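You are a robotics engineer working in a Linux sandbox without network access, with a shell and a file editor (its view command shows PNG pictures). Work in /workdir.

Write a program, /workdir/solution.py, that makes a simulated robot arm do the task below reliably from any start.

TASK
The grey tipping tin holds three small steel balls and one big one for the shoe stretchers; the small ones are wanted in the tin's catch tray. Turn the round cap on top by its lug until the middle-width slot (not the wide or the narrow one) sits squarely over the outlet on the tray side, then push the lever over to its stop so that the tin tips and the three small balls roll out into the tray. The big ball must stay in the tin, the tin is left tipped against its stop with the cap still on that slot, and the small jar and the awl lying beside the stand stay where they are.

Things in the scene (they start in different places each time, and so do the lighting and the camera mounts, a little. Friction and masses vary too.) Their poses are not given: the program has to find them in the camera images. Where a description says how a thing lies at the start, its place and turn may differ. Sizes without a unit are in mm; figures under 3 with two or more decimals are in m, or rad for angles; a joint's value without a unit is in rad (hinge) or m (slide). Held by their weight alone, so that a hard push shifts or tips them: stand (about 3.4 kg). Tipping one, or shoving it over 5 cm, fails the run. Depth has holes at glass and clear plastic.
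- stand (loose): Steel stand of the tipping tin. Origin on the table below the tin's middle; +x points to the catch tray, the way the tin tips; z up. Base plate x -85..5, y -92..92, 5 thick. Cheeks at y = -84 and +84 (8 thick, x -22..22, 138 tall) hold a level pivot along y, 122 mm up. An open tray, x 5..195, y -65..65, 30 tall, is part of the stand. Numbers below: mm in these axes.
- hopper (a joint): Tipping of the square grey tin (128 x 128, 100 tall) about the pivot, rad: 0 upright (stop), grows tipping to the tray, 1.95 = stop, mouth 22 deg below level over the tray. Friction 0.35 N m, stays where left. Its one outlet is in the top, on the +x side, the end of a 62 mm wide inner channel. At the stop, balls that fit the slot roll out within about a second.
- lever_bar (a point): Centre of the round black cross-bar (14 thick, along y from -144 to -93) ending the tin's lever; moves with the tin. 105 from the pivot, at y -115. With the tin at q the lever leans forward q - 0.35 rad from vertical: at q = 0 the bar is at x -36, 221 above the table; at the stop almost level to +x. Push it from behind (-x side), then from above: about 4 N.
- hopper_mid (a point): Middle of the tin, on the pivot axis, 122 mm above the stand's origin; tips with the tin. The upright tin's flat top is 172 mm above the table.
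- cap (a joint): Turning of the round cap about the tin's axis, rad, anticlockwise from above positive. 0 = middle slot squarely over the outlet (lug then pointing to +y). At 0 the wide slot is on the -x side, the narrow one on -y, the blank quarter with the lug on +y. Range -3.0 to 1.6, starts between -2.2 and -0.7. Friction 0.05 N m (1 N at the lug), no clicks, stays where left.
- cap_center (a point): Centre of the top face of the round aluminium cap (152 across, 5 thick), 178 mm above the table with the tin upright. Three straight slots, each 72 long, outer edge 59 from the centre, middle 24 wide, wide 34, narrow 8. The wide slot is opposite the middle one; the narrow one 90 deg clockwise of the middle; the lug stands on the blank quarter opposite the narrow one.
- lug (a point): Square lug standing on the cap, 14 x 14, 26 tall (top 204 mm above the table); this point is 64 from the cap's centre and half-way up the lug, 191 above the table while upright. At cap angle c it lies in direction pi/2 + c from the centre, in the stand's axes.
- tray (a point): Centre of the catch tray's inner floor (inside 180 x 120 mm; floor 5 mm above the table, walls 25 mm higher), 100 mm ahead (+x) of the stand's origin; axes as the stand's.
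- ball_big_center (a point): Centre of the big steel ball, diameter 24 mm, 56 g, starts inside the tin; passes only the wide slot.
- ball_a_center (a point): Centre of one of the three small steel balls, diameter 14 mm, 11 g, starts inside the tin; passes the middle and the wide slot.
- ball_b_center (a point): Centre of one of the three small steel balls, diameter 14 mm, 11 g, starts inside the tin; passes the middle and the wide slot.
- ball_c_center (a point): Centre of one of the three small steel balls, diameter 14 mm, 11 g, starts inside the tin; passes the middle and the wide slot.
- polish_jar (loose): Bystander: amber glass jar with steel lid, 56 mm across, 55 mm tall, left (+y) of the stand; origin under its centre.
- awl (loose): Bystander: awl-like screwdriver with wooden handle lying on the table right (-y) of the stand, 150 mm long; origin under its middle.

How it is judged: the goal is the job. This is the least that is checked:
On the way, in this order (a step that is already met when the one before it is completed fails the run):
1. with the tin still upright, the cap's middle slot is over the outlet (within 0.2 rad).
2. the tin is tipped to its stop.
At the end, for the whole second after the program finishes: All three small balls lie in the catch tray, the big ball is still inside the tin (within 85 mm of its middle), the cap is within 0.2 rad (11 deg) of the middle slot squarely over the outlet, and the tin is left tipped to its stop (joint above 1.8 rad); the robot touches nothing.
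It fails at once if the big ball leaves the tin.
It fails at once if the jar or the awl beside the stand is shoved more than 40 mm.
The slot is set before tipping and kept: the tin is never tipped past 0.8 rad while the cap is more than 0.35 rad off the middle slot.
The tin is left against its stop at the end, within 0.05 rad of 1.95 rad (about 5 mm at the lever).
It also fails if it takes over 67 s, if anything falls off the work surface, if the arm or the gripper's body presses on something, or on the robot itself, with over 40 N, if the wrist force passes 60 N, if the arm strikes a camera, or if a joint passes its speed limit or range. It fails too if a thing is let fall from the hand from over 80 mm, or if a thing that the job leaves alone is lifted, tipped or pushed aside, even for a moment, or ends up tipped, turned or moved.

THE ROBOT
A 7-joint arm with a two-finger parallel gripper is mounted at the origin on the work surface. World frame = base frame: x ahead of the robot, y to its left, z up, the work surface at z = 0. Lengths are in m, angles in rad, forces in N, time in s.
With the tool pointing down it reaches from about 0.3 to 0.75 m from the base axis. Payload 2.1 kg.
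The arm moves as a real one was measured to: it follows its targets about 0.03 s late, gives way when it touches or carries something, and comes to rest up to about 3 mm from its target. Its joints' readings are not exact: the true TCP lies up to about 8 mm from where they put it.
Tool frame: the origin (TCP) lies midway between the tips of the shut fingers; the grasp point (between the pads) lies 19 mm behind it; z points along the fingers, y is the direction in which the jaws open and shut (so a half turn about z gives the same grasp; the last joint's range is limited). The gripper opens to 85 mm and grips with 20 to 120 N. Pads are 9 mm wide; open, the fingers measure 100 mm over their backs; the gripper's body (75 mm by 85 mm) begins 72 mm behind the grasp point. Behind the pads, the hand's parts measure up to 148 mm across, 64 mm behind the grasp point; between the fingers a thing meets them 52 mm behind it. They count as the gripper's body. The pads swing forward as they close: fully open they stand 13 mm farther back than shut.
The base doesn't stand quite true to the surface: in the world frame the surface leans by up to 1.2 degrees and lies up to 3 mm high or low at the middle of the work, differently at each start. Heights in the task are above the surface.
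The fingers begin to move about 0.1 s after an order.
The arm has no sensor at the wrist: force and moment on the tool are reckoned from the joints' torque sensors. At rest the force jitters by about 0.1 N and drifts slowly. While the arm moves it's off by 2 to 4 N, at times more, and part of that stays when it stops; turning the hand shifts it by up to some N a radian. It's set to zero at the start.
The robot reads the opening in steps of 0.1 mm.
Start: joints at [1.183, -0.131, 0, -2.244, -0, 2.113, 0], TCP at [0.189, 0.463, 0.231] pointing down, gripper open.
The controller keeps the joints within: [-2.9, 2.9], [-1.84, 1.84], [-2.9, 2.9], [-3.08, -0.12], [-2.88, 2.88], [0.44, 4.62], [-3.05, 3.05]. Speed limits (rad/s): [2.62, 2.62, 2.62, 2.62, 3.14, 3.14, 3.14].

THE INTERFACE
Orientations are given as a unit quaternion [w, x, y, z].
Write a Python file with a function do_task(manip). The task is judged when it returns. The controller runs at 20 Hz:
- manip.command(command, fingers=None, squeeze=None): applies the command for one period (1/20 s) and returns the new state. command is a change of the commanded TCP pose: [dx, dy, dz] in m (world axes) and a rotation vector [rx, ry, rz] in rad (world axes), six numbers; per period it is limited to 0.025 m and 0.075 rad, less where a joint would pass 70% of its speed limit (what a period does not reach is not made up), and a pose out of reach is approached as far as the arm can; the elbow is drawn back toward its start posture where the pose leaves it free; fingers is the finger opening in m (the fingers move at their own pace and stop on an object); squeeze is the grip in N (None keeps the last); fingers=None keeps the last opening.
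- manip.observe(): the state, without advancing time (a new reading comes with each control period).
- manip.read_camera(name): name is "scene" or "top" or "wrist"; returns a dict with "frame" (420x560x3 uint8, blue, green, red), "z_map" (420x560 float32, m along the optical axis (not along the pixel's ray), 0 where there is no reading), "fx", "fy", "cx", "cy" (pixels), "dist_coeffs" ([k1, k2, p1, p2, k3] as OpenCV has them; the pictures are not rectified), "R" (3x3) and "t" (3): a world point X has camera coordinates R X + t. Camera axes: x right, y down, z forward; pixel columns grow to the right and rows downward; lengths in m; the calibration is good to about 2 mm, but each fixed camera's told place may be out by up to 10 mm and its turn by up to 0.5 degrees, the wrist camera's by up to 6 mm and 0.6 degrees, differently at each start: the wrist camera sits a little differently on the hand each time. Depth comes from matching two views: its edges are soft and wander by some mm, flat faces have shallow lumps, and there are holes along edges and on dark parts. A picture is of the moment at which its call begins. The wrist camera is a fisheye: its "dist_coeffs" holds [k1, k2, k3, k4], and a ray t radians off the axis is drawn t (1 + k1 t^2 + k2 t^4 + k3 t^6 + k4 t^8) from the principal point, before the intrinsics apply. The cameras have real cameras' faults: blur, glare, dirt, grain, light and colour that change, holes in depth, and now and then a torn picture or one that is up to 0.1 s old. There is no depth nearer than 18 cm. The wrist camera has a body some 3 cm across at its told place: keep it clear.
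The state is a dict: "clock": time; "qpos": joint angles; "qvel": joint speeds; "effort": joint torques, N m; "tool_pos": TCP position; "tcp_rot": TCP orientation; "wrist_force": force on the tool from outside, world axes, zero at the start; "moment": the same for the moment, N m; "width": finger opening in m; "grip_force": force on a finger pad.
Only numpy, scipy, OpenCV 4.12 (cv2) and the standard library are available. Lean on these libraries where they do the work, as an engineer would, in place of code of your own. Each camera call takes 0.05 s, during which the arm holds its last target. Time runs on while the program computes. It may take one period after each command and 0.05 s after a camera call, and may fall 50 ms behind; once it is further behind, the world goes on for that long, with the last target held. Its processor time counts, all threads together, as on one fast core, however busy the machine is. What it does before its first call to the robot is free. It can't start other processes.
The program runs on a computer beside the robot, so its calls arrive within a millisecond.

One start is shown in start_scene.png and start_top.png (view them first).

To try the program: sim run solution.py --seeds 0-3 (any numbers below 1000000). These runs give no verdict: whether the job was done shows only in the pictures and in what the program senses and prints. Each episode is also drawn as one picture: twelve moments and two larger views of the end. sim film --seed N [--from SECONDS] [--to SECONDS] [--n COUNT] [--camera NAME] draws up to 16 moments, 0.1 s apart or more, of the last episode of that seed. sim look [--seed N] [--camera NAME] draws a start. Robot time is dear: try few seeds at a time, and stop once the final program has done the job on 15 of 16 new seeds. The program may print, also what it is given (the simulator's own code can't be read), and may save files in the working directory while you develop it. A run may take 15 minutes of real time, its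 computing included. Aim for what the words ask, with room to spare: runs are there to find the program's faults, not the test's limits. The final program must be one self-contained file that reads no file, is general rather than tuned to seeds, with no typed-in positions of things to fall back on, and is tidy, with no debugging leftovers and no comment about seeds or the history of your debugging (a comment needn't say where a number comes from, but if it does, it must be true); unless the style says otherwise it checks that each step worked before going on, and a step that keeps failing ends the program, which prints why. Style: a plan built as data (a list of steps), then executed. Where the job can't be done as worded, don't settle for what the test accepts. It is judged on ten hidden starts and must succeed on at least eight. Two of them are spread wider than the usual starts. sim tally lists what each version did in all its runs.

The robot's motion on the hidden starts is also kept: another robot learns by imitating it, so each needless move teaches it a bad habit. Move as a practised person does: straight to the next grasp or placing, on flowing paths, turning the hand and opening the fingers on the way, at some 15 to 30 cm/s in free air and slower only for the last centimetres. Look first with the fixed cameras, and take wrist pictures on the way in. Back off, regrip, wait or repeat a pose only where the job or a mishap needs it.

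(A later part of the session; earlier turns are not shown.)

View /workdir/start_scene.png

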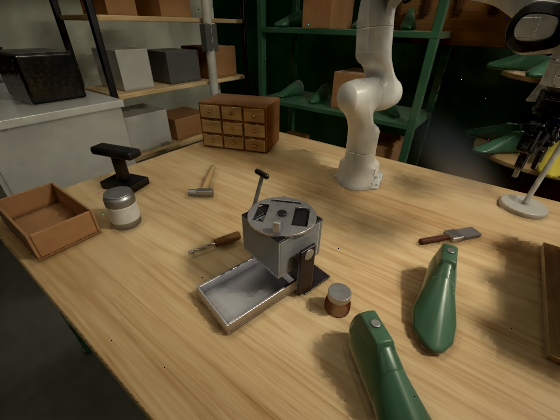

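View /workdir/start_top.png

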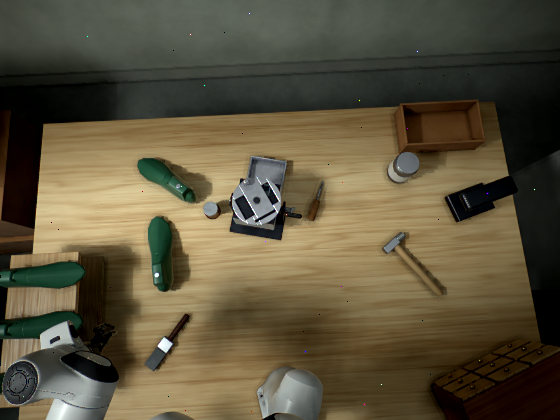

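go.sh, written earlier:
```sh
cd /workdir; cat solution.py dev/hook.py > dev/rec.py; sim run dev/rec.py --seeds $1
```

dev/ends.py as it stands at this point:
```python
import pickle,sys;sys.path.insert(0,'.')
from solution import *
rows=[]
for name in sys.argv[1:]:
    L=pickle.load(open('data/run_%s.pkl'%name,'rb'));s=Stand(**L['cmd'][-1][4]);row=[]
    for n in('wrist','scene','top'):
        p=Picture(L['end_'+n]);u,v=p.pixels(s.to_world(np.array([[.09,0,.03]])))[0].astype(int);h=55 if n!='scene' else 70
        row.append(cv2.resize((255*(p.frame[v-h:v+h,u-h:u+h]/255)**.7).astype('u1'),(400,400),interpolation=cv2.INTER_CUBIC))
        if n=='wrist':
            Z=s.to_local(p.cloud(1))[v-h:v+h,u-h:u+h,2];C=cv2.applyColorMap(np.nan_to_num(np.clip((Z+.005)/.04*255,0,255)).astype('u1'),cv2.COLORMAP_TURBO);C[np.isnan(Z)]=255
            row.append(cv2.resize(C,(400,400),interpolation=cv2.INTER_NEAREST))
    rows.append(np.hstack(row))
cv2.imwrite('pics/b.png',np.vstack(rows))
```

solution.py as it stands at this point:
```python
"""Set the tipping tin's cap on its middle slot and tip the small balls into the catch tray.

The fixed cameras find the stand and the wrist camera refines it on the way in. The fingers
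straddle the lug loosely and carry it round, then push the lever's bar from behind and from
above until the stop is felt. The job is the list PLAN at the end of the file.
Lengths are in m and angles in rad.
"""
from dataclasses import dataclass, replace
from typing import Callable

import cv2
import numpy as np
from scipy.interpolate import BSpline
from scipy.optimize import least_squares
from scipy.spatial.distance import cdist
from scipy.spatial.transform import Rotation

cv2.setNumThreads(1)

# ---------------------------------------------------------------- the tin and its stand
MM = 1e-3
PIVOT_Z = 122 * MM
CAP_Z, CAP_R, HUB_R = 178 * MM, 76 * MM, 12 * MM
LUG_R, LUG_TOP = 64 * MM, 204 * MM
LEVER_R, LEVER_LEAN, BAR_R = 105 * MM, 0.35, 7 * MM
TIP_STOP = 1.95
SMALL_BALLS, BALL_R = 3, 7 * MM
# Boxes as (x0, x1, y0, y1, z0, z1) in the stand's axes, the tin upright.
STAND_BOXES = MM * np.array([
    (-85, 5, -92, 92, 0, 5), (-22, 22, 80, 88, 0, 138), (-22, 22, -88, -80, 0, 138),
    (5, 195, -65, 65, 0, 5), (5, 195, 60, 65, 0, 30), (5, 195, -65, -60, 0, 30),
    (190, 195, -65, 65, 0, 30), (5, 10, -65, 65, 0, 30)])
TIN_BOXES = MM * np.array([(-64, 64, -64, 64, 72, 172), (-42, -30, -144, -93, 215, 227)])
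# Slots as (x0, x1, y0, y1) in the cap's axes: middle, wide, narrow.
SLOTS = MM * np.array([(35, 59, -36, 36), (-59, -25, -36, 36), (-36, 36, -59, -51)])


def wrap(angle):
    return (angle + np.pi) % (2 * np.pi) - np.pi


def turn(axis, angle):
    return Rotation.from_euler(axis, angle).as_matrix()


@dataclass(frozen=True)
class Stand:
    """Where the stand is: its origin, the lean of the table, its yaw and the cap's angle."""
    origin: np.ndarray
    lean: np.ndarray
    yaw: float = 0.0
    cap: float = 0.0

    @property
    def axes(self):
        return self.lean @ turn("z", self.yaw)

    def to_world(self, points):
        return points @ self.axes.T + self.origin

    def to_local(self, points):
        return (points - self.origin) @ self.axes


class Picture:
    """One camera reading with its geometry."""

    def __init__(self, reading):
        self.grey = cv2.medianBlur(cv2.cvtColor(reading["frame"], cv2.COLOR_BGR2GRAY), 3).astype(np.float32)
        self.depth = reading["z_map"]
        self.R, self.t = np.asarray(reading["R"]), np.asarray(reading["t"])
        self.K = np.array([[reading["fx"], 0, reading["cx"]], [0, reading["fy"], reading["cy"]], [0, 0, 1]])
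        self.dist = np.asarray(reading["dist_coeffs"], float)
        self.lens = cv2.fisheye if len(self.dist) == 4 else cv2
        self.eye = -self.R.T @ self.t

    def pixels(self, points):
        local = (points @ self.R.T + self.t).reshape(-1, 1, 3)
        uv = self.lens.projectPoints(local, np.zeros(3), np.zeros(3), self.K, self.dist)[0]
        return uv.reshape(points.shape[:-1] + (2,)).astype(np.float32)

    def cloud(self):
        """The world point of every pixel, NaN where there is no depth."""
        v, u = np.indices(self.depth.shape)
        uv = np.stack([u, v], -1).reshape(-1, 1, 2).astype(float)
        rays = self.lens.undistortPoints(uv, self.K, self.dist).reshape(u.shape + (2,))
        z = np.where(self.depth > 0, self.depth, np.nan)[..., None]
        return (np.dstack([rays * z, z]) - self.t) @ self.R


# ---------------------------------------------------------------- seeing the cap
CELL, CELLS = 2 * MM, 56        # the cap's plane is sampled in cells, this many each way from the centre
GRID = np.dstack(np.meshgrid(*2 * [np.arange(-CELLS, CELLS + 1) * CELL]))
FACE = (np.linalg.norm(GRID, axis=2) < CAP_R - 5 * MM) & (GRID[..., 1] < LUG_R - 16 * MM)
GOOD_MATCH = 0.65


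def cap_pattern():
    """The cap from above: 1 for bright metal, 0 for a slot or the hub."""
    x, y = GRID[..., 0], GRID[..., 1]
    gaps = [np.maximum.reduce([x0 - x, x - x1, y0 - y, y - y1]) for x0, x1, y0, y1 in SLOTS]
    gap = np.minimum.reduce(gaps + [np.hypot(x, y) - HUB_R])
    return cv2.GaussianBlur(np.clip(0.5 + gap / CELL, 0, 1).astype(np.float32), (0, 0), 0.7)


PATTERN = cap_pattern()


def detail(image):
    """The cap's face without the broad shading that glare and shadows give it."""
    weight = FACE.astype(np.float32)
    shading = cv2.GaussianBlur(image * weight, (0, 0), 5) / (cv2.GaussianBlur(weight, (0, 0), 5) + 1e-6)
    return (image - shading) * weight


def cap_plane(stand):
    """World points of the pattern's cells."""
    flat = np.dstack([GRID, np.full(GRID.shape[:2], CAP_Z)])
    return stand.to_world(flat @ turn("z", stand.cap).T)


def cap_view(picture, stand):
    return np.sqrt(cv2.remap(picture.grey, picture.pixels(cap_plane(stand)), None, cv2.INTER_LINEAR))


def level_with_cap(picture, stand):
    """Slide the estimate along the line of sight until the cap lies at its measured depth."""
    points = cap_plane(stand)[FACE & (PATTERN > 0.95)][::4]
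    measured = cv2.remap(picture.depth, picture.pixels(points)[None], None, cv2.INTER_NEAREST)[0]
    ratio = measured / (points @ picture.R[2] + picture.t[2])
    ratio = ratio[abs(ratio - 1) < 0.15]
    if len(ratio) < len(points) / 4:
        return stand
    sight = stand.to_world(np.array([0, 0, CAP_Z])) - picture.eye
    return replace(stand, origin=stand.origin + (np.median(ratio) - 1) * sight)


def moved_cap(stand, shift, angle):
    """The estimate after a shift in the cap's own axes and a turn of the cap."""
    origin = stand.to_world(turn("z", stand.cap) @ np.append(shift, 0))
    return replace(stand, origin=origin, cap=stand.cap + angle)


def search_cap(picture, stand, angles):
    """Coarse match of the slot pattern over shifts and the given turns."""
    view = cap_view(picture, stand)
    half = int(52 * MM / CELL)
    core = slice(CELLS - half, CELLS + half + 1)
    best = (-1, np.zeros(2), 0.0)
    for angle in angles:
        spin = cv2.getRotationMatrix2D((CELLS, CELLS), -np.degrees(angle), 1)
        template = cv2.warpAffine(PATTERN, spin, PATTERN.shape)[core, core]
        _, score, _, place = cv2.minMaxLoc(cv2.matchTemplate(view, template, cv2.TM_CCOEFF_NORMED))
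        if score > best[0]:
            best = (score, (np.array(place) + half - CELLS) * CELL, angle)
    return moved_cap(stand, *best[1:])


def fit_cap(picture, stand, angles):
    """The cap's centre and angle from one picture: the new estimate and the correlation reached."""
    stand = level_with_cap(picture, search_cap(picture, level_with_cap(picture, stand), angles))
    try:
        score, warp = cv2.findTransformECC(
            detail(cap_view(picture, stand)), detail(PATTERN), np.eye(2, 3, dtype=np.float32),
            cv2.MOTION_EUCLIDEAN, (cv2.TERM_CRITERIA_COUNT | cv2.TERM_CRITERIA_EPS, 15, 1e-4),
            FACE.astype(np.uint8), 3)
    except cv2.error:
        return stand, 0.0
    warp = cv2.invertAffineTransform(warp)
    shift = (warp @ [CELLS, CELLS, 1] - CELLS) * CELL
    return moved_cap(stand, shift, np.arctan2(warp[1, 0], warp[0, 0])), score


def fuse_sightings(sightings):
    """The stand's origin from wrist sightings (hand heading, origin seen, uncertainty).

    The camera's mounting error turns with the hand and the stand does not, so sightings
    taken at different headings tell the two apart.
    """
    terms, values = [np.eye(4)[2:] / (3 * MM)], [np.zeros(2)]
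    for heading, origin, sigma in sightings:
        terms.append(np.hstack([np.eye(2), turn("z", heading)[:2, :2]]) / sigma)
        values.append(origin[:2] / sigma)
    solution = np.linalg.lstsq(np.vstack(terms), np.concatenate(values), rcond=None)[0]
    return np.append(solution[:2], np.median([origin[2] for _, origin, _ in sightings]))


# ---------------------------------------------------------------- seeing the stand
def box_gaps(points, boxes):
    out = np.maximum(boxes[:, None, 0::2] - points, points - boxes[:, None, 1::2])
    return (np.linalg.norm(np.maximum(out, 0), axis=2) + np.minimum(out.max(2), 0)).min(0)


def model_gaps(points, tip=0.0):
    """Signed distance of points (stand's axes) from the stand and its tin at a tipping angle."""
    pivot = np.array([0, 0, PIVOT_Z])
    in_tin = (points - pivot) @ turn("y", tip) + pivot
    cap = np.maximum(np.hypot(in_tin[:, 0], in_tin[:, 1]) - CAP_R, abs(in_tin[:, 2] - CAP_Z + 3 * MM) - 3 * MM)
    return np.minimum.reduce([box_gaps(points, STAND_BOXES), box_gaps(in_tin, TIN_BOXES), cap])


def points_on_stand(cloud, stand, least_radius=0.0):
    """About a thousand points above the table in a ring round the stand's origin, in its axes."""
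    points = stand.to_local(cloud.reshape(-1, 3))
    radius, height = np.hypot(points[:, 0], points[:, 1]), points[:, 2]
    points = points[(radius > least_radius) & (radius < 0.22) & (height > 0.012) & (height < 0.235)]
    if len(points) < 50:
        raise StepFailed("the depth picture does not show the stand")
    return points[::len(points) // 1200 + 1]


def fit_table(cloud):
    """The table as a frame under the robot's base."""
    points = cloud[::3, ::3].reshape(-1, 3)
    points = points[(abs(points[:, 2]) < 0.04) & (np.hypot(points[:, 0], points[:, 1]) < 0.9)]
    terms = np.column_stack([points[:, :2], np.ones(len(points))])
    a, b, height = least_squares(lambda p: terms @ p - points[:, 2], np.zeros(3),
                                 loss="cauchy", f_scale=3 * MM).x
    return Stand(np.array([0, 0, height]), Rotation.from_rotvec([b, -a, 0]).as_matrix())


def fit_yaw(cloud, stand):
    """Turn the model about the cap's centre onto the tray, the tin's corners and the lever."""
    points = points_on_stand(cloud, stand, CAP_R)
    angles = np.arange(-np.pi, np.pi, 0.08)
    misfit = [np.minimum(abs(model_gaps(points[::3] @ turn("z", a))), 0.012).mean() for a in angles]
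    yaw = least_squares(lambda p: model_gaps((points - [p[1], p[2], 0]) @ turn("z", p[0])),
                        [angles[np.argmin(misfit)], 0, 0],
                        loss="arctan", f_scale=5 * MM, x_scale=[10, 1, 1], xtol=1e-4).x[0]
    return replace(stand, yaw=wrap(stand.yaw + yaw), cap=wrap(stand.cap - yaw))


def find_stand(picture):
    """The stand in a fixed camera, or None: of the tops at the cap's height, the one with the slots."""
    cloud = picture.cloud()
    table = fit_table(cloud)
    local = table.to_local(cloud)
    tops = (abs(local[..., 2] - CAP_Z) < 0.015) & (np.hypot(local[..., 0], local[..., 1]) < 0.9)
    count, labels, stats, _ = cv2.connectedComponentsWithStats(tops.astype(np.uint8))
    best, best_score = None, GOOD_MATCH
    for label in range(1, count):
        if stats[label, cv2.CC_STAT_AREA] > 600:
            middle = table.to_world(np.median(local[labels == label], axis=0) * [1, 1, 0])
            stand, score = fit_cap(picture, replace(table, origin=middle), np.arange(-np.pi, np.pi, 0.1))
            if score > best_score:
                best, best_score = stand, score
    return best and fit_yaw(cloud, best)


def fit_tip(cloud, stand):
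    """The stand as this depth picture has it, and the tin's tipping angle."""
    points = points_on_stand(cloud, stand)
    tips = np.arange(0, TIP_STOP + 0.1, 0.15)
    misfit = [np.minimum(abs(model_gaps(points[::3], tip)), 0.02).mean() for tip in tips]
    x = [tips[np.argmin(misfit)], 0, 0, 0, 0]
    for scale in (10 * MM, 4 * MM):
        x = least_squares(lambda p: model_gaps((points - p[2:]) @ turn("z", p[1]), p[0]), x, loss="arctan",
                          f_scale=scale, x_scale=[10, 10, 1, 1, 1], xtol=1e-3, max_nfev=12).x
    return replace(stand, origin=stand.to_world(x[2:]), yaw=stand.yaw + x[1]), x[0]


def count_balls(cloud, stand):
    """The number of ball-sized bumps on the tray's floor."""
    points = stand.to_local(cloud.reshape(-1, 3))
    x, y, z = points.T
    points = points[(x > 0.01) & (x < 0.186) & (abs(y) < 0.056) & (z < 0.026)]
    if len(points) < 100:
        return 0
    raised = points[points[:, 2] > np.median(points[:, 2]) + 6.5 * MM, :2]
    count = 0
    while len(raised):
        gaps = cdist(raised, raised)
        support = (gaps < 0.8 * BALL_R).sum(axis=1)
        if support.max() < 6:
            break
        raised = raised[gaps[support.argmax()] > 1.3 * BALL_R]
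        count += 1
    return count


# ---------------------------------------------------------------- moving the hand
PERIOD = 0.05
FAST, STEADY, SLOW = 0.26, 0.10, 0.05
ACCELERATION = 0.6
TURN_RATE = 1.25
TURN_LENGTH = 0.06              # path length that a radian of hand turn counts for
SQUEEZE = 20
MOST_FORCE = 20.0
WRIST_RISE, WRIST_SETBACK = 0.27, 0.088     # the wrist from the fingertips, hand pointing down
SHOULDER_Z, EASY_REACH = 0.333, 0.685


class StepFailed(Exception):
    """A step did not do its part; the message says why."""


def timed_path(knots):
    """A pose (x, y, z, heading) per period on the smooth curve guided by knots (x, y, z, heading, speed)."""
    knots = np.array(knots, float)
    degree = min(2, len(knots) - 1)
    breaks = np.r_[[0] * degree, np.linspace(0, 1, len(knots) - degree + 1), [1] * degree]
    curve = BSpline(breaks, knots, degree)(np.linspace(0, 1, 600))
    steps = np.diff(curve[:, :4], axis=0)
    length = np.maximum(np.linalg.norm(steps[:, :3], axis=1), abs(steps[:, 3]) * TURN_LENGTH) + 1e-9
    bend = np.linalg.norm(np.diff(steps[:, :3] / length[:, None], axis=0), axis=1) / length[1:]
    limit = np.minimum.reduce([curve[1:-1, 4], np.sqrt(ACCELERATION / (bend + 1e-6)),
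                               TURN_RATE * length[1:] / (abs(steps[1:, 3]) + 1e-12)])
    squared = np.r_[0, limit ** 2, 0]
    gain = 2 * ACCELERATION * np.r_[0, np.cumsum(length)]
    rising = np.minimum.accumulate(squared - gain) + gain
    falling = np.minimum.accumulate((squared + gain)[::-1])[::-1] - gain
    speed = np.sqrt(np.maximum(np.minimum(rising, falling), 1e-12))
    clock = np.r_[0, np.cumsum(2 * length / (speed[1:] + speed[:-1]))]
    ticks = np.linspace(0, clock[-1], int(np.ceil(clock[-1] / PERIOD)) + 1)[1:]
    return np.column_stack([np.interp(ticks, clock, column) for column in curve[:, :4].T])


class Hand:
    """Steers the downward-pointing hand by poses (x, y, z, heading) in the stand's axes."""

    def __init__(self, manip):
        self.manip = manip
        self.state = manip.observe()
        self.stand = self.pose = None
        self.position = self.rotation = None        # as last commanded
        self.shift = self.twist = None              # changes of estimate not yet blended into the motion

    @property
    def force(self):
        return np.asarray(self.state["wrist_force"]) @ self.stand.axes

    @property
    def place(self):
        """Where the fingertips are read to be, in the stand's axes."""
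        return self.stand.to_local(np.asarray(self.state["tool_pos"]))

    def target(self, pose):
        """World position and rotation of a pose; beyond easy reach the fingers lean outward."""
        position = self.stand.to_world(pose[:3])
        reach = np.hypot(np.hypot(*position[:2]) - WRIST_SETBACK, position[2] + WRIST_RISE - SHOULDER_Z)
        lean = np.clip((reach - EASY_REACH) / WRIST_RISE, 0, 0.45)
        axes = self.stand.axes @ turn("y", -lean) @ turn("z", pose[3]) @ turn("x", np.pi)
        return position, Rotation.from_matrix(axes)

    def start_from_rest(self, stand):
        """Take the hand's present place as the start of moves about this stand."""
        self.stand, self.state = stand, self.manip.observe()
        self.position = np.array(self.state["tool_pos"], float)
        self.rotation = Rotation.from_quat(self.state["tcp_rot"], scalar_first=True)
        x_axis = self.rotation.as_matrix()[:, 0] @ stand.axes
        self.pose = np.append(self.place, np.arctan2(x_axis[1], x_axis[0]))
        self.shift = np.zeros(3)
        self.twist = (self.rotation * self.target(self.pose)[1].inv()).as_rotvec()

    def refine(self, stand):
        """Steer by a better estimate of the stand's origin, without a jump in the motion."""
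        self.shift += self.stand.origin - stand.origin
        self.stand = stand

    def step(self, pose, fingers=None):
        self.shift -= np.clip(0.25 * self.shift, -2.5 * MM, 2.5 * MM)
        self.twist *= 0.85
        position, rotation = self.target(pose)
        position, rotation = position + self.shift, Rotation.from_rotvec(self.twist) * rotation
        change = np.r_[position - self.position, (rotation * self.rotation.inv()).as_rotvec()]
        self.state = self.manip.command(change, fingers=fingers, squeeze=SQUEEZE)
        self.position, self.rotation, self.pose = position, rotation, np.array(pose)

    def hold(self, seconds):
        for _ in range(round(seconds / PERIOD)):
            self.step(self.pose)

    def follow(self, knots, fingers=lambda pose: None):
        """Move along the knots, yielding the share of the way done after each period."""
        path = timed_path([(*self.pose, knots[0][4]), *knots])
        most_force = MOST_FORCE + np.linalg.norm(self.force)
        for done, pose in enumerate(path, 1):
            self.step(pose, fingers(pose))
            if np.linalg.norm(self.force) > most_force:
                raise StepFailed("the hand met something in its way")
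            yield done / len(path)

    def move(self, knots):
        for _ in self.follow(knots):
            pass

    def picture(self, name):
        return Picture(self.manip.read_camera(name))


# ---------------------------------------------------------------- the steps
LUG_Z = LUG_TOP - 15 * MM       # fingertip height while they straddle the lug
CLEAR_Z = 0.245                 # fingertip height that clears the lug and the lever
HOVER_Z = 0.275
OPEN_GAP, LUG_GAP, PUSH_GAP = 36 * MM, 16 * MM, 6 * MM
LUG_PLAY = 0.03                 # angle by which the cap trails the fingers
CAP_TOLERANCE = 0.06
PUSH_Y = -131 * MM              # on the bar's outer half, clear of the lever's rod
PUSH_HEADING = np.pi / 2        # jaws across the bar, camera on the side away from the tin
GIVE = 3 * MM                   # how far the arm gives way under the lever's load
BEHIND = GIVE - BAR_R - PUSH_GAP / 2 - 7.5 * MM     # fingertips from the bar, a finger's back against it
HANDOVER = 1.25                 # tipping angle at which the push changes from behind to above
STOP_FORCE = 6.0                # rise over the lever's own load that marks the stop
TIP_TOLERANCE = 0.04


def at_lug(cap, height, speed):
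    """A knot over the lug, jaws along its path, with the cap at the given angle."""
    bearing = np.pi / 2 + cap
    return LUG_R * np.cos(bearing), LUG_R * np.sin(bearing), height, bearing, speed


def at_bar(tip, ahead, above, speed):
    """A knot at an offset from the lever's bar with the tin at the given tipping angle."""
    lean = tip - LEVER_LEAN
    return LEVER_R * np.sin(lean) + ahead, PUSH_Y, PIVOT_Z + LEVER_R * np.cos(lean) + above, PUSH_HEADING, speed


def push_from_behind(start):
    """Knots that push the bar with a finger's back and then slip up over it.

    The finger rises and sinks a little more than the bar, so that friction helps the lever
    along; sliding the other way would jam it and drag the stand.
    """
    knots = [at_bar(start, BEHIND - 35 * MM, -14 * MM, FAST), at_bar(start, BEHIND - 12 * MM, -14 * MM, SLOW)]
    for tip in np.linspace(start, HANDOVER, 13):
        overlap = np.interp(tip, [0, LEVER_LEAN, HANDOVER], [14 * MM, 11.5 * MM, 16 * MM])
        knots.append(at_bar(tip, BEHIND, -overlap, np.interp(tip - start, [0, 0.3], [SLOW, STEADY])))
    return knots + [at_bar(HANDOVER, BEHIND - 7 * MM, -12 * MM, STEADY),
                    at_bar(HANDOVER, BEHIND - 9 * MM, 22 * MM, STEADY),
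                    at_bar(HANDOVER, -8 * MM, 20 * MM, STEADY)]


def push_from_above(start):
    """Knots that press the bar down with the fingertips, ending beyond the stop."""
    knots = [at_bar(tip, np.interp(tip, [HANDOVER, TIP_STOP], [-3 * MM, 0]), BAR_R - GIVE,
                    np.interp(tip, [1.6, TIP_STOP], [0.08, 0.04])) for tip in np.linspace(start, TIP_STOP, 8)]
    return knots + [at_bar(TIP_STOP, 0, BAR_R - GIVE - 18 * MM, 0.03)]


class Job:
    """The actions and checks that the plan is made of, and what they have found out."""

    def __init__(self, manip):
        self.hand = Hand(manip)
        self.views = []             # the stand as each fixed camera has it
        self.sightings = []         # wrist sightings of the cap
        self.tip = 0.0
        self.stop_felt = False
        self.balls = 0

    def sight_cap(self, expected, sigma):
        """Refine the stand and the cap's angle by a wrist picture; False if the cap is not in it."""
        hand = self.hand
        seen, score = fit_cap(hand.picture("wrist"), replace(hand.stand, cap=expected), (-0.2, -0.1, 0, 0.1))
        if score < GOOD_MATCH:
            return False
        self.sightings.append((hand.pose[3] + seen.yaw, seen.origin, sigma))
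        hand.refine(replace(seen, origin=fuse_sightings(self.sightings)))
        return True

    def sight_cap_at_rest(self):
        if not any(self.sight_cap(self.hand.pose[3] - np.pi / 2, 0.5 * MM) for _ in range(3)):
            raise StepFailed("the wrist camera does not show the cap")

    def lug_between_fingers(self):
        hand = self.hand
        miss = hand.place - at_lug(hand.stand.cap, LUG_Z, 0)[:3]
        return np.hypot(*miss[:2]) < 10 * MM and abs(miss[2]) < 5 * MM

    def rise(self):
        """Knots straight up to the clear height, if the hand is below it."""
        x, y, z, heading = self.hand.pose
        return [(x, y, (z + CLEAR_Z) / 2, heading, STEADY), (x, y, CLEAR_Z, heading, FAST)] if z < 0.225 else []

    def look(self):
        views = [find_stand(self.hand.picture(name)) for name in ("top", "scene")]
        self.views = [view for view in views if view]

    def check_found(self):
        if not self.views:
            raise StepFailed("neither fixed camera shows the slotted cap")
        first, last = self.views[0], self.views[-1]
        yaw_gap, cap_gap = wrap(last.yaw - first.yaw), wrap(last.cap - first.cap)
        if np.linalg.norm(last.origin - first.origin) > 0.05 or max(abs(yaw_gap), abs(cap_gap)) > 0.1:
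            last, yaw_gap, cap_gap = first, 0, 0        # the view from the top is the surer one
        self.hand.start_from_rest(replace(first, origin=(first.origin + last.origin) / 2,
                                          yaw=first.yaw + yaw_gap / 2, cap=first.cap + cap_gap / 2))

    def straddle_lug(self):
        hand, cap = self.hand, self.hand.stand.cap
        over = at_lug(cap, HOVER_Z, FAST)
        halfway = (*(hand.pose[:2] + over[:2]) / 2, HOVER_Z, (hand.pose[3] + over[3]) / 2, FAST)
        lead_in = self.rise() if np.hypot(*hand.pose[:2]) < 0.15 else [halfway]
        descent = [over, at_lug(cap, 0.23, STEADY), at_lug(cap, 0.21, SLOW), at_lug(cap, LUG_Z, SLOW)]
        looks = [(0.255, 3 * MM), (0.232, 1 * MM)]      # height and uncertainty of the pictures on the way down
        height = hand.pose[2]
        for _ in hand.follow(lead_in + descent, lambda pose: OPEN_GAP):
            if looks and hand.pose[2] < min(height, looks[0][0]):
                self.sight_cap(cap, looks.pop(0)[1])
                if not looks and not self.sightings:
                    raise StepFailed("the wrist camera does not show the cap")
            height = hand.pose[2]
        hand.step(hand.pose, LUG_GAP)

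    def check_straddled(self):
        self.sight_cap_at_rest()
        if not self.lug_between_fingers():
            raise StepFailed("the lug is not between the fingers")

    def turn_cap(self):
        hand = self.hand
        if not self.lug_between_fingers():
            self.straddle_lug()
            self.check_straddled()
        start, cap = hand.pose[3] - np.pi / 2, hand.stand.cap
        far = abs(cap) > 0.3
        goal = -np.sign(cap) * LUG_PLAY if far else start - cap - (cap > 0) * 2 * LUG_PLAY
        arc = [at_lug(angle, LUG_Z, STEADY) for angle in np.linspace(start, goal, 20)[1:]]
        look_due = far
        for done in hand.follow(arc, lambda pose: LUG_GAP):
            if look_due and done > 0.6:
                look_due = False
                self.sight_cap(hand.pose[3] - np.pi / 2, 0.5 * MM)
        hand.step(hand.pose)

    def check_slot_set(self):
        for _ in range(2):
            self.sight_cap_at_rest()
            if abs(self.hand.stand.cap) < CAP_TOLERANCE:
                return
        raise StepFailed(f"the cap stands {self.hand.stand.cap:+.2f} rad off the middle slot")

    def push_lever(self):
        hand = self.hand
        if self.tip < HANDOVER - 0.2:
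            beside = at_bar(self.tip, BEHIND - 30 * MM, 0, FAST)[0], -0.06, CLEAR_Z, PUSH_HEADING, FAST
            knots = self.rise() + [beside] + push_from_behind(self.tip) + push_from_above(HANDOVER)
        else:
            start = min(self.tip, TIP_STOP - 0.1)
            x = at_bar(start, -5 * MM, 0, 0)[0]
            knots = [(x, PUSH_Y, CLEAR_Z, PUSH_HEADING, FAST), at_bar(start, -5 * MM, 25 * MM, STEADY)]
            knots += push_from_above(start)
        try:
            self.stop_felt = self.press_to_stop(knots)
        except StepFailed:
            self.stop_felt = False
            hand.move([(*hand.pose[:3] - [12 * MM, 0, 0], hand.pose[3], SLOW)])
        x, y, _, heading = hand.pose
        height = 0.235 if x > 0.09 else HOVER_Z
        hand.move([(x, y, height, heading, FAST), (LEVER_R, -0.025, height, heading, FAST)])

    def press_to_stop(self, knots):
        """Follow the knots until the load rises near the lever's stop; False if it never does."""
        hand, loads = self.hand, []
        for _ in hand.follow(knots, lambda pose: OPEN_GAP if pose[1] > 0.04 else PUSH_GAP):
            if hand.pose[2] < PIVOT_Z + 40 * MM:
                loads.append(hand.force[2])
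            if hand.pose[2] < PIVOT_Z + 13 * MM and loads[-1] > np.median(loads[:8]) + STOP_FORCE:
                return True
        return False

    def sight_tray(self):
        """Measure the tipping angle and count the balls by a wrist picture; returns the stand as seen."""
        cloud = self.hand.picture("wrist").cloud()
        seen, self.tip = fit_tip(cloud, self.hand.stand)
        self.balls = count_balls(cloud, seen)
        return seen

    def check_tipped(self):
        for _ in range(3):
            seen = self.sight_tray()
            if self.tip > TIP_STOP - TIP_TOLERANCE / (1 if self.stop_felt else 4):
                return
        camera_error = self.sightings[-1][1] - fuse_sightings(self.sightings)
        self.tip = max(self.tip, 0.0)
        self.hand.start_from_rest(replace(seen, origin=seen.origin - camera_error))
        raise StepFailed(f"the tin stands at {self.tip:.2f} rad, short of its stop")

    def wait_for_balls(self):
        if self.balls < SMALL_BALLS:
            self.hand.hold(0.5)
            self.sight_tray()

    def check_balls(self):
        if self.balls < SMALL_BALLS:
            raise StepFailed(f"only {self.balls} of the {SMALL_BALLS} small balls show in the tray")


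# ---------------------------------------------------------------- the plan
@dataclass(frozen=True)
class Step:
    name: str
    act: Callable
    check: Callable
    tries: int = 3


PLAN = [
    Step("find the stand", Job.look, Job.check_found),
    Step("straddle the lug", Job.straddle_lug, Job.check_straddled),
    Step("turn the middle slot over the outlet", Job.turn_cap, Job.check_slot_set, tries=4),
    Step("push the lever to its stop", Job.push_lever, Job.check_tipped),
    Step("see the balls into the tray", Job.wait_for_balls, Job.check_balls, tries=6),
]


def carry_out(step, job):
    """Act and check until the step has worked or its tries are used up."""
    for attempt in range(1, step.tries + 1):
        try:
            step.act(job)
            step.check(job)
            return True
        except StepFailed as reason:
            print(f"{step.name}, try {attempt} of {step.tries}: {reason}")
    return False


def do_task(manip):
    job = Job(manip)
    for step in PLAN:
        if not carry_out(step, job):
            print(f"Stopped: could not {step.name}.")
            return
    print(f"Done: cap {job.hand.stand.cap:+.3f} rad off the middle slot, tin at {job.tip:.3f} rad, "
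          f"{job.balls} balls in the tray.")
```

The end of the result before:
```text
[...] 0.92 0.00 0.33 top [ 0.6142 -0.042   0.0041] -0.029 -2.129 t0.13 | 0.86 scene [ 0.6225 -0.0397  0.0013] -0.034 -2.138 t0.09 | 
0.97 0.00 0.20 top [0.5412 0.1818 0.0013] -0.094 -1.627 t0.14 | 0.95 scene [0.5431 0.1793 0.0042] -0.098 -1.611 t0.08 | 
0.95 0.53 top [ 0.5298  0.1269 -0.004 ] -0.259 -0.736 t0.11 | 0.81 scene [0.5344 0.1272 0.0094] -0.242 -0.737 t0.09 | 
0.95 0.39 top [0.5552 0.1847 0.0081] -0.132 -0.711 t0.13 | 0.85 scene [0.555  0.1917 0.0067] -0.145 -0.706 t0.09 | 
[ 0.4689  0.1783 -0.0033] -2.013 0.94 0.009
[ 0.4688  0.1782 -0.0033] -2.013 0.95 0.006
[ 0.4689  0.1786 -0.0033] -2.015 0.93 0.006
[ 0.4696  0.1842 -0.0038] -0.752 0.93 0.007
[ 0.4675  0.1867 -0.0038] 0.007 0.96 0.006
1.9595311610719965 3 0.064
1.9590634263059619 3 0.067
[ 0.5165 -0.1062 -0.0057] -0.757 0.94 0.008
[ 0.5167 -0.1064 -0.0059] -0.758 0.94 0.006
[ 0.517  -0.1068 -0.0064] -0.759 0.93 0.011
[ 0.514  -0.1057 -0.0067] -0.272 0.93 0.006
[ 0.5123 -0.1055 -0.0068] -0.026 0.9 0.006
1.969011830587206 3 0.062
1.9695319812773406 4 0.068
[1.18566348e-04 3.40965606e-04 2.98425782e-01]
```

```bash
cd /workdir; sed -i 's/WRIST_SETBACK = 0.27, 0.088 /WRIST_SETBACK = 0.30, 0.088 /' solution.py
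sed -i 's/p.frame\[/L["end_"+n]["frame"][/; s/p.cloud(1)/p.cloud()/' dev/ends.py
cat > dev/ev.py <<'E'
import pickle,sys;sys.path.insert(0,'.')
from solution import *
np.set_printoptions(suppress=True,linewidth=200)
for name in sys.argv[1:]:
    L=pickle.load(open('data/run_%s.pkl'%name,'rb'));s=Stand(**L['cmd'][-1][4])
    p0=Picture([p for p in L['pics'] if p[0]=='scene'][0][2]);s0=find_stand(p0);c0=s0.cap
    a,q0=fit_tip(p0.cloud(),s0);b,q=fit_tip(Picture(L['end_scene']).cloud(),a)
    c=Picture(L['end_wrist']).cloud();w,qw=fit_tip(c,s)
    P=np.array([s.to_local(x[2]['tool_pos']) for x in L['cmd']]);F=np.array([x[2]['wrist_force']@s.axes for x in L['cmd']]);i=P[:,2].argmin()
    print(name,'at',s.origin[:2].round(2),'yaw %.2f cap0 %.2f'%(s.yaw,c0),'| stand moved',((b.origin-a.origin)*1e3).round(1),'%.3f'%(b.yaw-a.yaw),'| q %.3f %.3f'%(q,qw),'balls',count_balls(c,w),'| low',(P[i]*1e3).round(1),'F',F[i].round(0),'r %.3f'%np.hypot(*L['cmd'][i][2]['tool_pos'][:2]),'q4max %.2f'%max(x[2]['qpos'][3] for x in L['cmd']),'T %.1f'%L['cmd'][-1][2]['clock'])
E
bash dev/go.sh 3-6 | tee dev/last.txt; N=$(grep -oP 'log \K\d+' dev/last.txt); python3 dev/ev.py $N; python3 dev/ends.py $N
```

View /workdir/pics/b.png

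```text
seed 3: ran (14.73 s, 0.23 s of it while the program computed)
  peaks (forces smoothed over 0.04 s; joint_speed as a share of its limit): {'wrist_N': 8.62, 'joint_speed': 0.41}
  printed:
    Done: cap +0.015 rad off the middle slot, tin at 1.953 rad, 3 balls in the tray.
    log 6290
seed 4: ran (12.87 s, 0.28 s of it while the program computed)
  peaks (forces smoothed over 0.04 s; joint_speed as a share of its limit): {'wrist_N': 10.64, 'joint_speed': 0.41}
  printed:
    Done: cap +0.030 rad off the middle slot, tin at 1.954 rad, 4 balls in the tray.
    log 3725
seed 5: ran (13.69 s, 0.24 s of it while the program computed)
  peaks (forces smoothed over 0.04 s; joint_speed as a share of its limit): {'wrist_N': 10.9, 'joint_speed': 0.4}
  printed:
    Done: cap +0.018 rad off the middle slot, tin at 1.958 rad, 3 balls in the tray.
    log 0653
seed 6: ran (15.22 s, 0.28 s of it while the program computed)
  peaks (forces smoothed over 0.04 s; joint_speed as a share of its limit): {'wrist_N': 9.82, 'joint_speed': 0.41}
  printed:
    Done: cap +0.021 rad off the middle slot, tin at 1.960 rad, 3 balls in the tray.
    log 9532
seed 3 drawn, picture: /workdir/pics/film_15_3.png
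seed 4 drawn, picture: /workdir/pics/film_15_4.png
seed 5 drawn, picture: /workdir/pics/film_15_5.png
seed 6 drawn, picture: /workdir/pics/film_15_6.png
4 run
6290 at [ 0.61 -0.08] yaw 0.11 cap0 -1.77 | stand moved [ 0.2 -0.1  0. ] 0.002 | q 1.951 1.952 balls 3 | low [ 106.  -130.3  123.4] F [-3.  2. 11.] r 0.754 q4max -1.20 T 13.2
3725 at [0.53 0.12] yaw -0.25 cap0 -0.74 | stand moved [-0.1  0.2 -0. ] -0.003 | q 1.946 1.956 balls 3 | low [ 104.5 -131.2  129.8] F [-5. -1. 18.] r 0.606 q4max -1.71 T 11.3
0653 at [0.54 0.18] yaw -0.10 cap0 -1.61 | stand moved [-0.1 -0.   0. ] -0.002 | q 1.953 1.958 balls 3 | low [ 103.8 -131.2  128.4] F [-5. -2. 12.] r 0.633 q4max -1.64 T 12.2
9532 at [ 0.62 -0.05] yaw -0.03 cap0 -2.14 | stand moved [ 0.1 -0.3  0.3] 0.000 | q 1.940 1.958 balls 3 | low [ 106.7 -130.9  121.1] F [-2. -1. 13.] r 0.742 q4max -1.17 T 13.7
```

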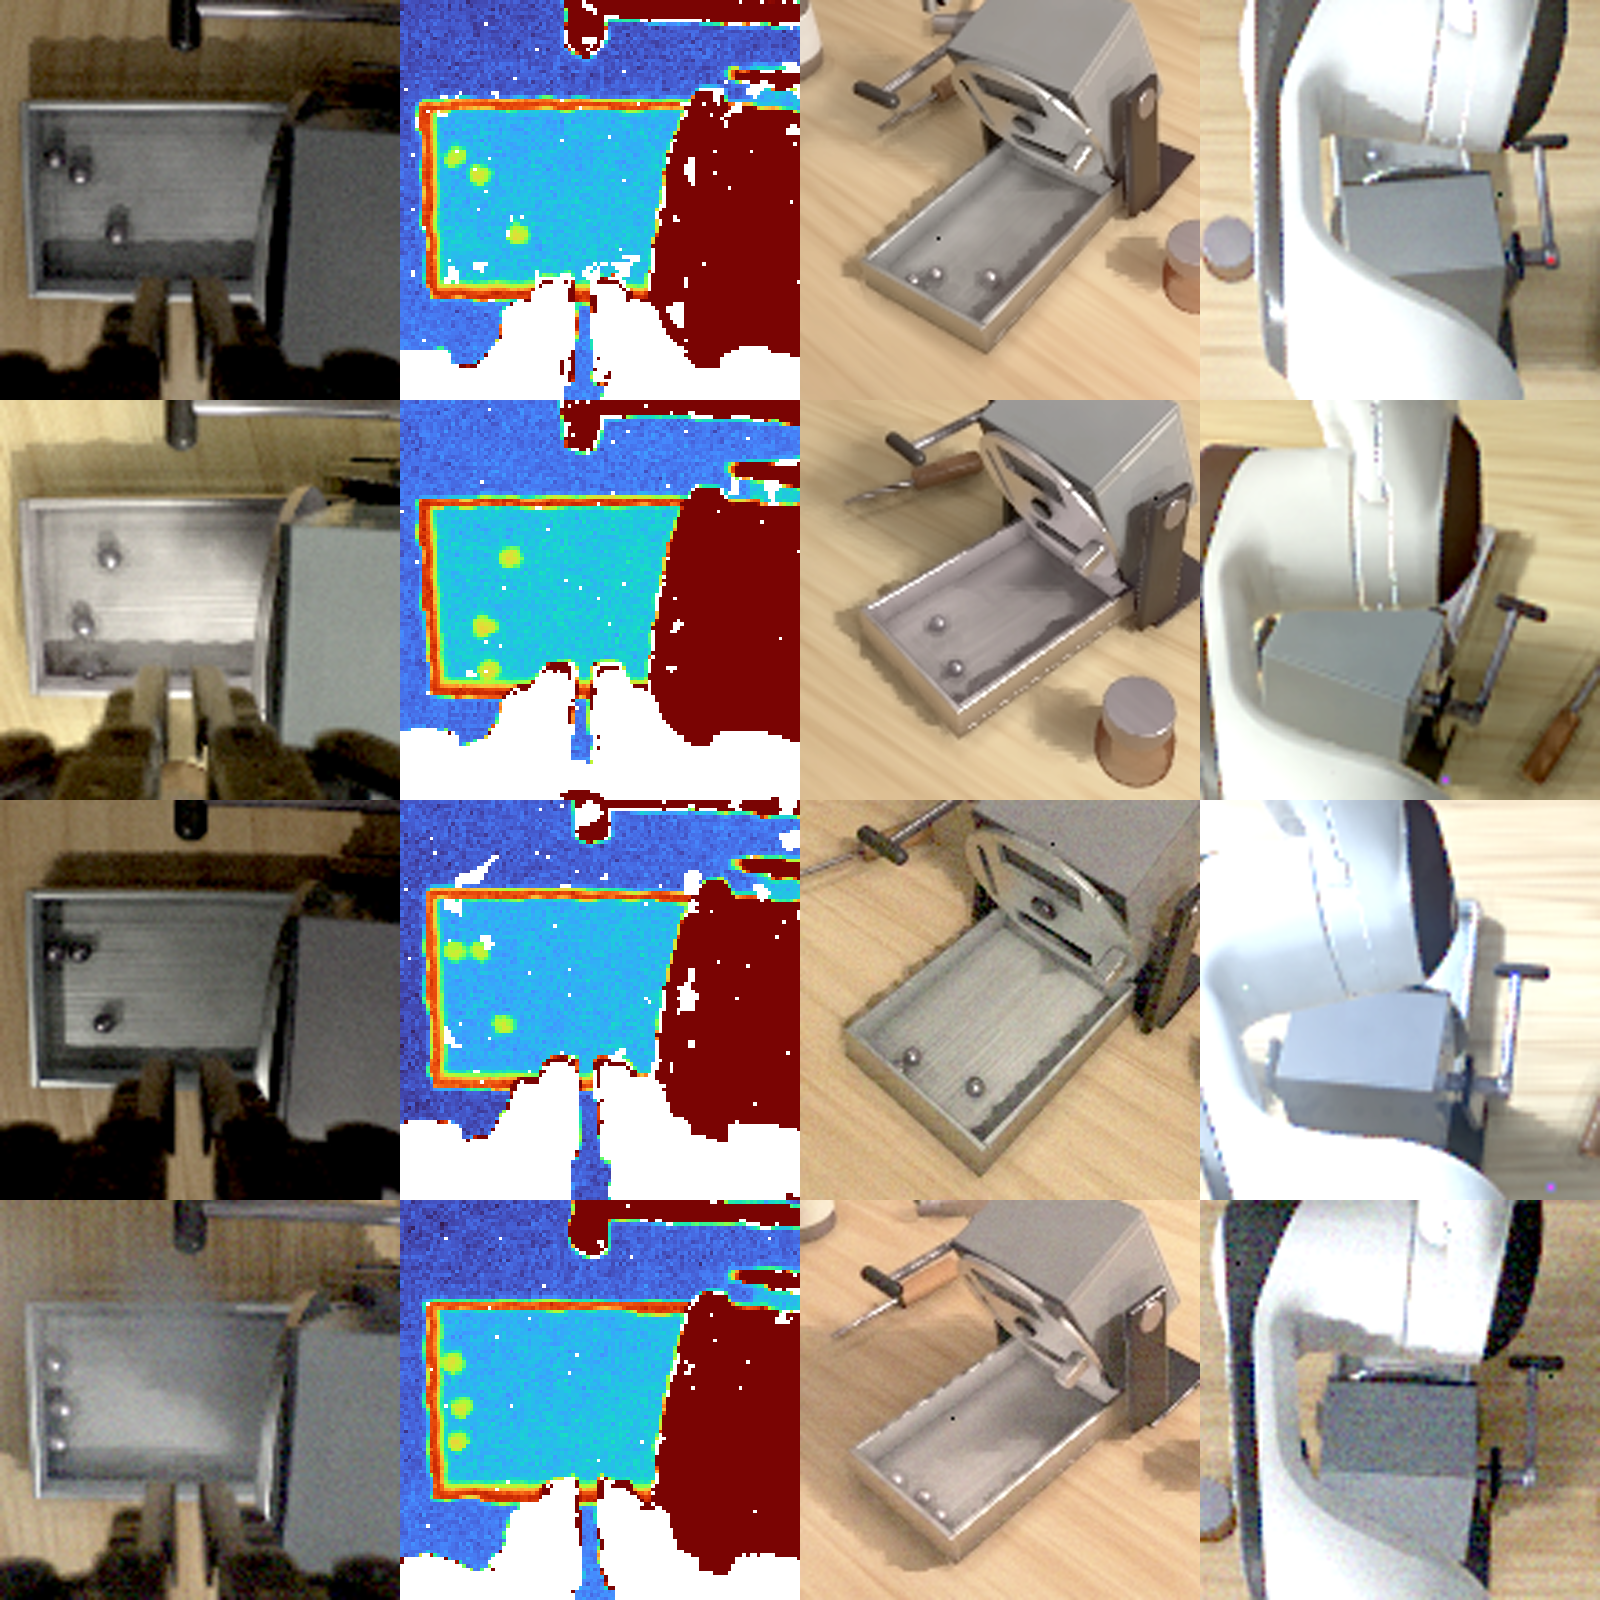

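```bash
cd /workdir; cat > dev/t4.py <<'E'
import pickle,sys,glob;sys.path.insert(0,'.')
from solution import *
for f in sorted(glob.glob('data/run_*')):
    L=pickle.load(open(f,'rb'));s=Stand(**L['cmd'][-1][4])
    for r in [p[2] for p in L['pics'] if p[0]=='wrist' and p[1]['clock']>9]+[L['end_wrist']]:
        cloud=Picture(r).cloud();stand,q=fit_tip(cloud,s)
        points = stand.to_local(cloud.reshape(-1, 3))
        x, y, z = points.T
        points = points[(x > 0.01) & (x < 0.186) & (abs(y) < 0.056) & (z < 0.026)]
        raised = points[points[:, 2] > np.median(points[:, 2]) + 6.5 * MM]
        out=[]
        while len(raised):
            gaps = cdist(raised[:,:2], raised[:,:2]);support = (gaps < 0.8 * BALL_R).sum(axis=1);i=support.argmax()
            if support.max() < 3: break
            out.append((int(support.max()),*(raised[i]*1e3).astype(int).tolist()));raised = raised[gaps[i] > 1.3 * BALL_R]
        print(f[9:13],count_balls(cloud,stand),out)
E
python3 dev/t4.py
```

```text
0653 3 [(21, 180, -25, 16), (20, 165, -25, 17), (14, 153, 25, 14), (5, 61, 31, 14), (4, 47, -52, 12), (4, 53, -29, 15), (4, 59, -1, 19)]
0653 3 [(20, 180, -24, 16), (19, 153, 23, 16), (18, 165, -25, 16), (5, 62, 25, 22), (4, 48, -52, 18), (4, 52, -38, 18), (4, 55, -24, 16), (4, 57, -12, 19), (3, 108, 47, 10)]
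2559 3 [(16, 182, -26, 15), (15, 171, -34, 15), (10, 182, 20, 14), (5, 67, 27, 15), (5, 101, 46, 17), (5, 68, 51, 11), (4, 53, -47, 10), (4, 63, -4, 15), (3, 124, 48, 18)]
2559 3 [(12, 182, 23, 13), (11, 182, -27, 15), (10, 173, -37, 13), (5, 101, 44, 22), (5, 68, 46, 15), (4, 63, -4, 13), (3, 52, -51, 23), (3, 57, -35, 14)]
2559 3 [(17, 170, -32, 14), (15, 182, -27, 14), (8, 181, 25, 14), (5, 67, 47, 12), (4, 62, -5, 16), (4, 102, 47, 11), (4, 88, 51, 9), (3, 54, -42, 11)]
3725 4 [(21, 143, -24, 18), (19, 161, 18, 18), (18, 158, 49, 17), (6, 58, -12, 14), (5, 63, 28, 16), (3, 49, -53, 15), (3, 95, 45, 12), (3, 106, 51, 16)]
3725 3 [(20, 144, -25, 18), (20, 162, 18, 18), (17, 159, 48, 18), (5, 52, -44, 23), (5, 89, 44, 13), (4, 56, -31, 24), (4, 58, -12, 14), (4, 98, 50, 17)]
6290 3 [(21, 163, -16, 17), (20, 178, -28, 18), (20, 143, 24, 19), (5, 50, -48, 21), (5, 58, -4, 14), (5, 60, 11, 17), (5, 62, 27, 21), (4, 55, -29, 16), (3, 62, 37, 22)]
6290 3 [(20, 140, 22, 16), (19, 176, -28, 17), (19, 163, -16, 17), (4, 49, -50, 12), (4, 57, -15, 21), (4, 58, -1, 12), (4, 60, 16, 18), (3, 126, 54, 13)]
8846 3 [(18, 178, -25, 13), (18, 165, -25, 14), (14, 179, 22, 14), (5, 60, 2, 12), (5, 64, 39, 17), (4, 62, 22, 16), (3, 48, -52, 19), (3, 96, 48, 15)]
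8846 4 [(18, 180, -26, 13), (17, 164, -24, 14), (14, 179, 20, 16), (6, 64, 46, 16), (4, 48, -49, 10), (4, 54, -36, 20), (4, 61, 3, 15), (4, 62, 17, 13), (4, 64, 34, 11)]
8846 3 [(17, 168, -26, 14), (15, 181, 20, 14), (14, 180, -26, 11), (5, 60, -1, 12), (3, 52, -45, 13), (3, 67, 48, 10)]
9532 3 [(20, 179, -24, 17), (18, 176, 4, 18), (16, 181, 29, 18), (5, 58, -3, 15), (5, 59, 10, 18), (4, 54, -29, 14), (4, 62, 32, 12), (4, 62, 47, 20), (3, 50, -46, 13), (3, 56, -17, 15)]
9532 3 [(22, 180, -24, 18), (19, 176, 4, 17), (18, 179, 29, 19), (5, 52, -34, 11), (5, 59, 0, 21), (4, 68, -55, 12), (4, 56, -15, 14), (4, 59, 13, 15), (4, 121, 55, 14), (3, 93, 51, 16)]
```

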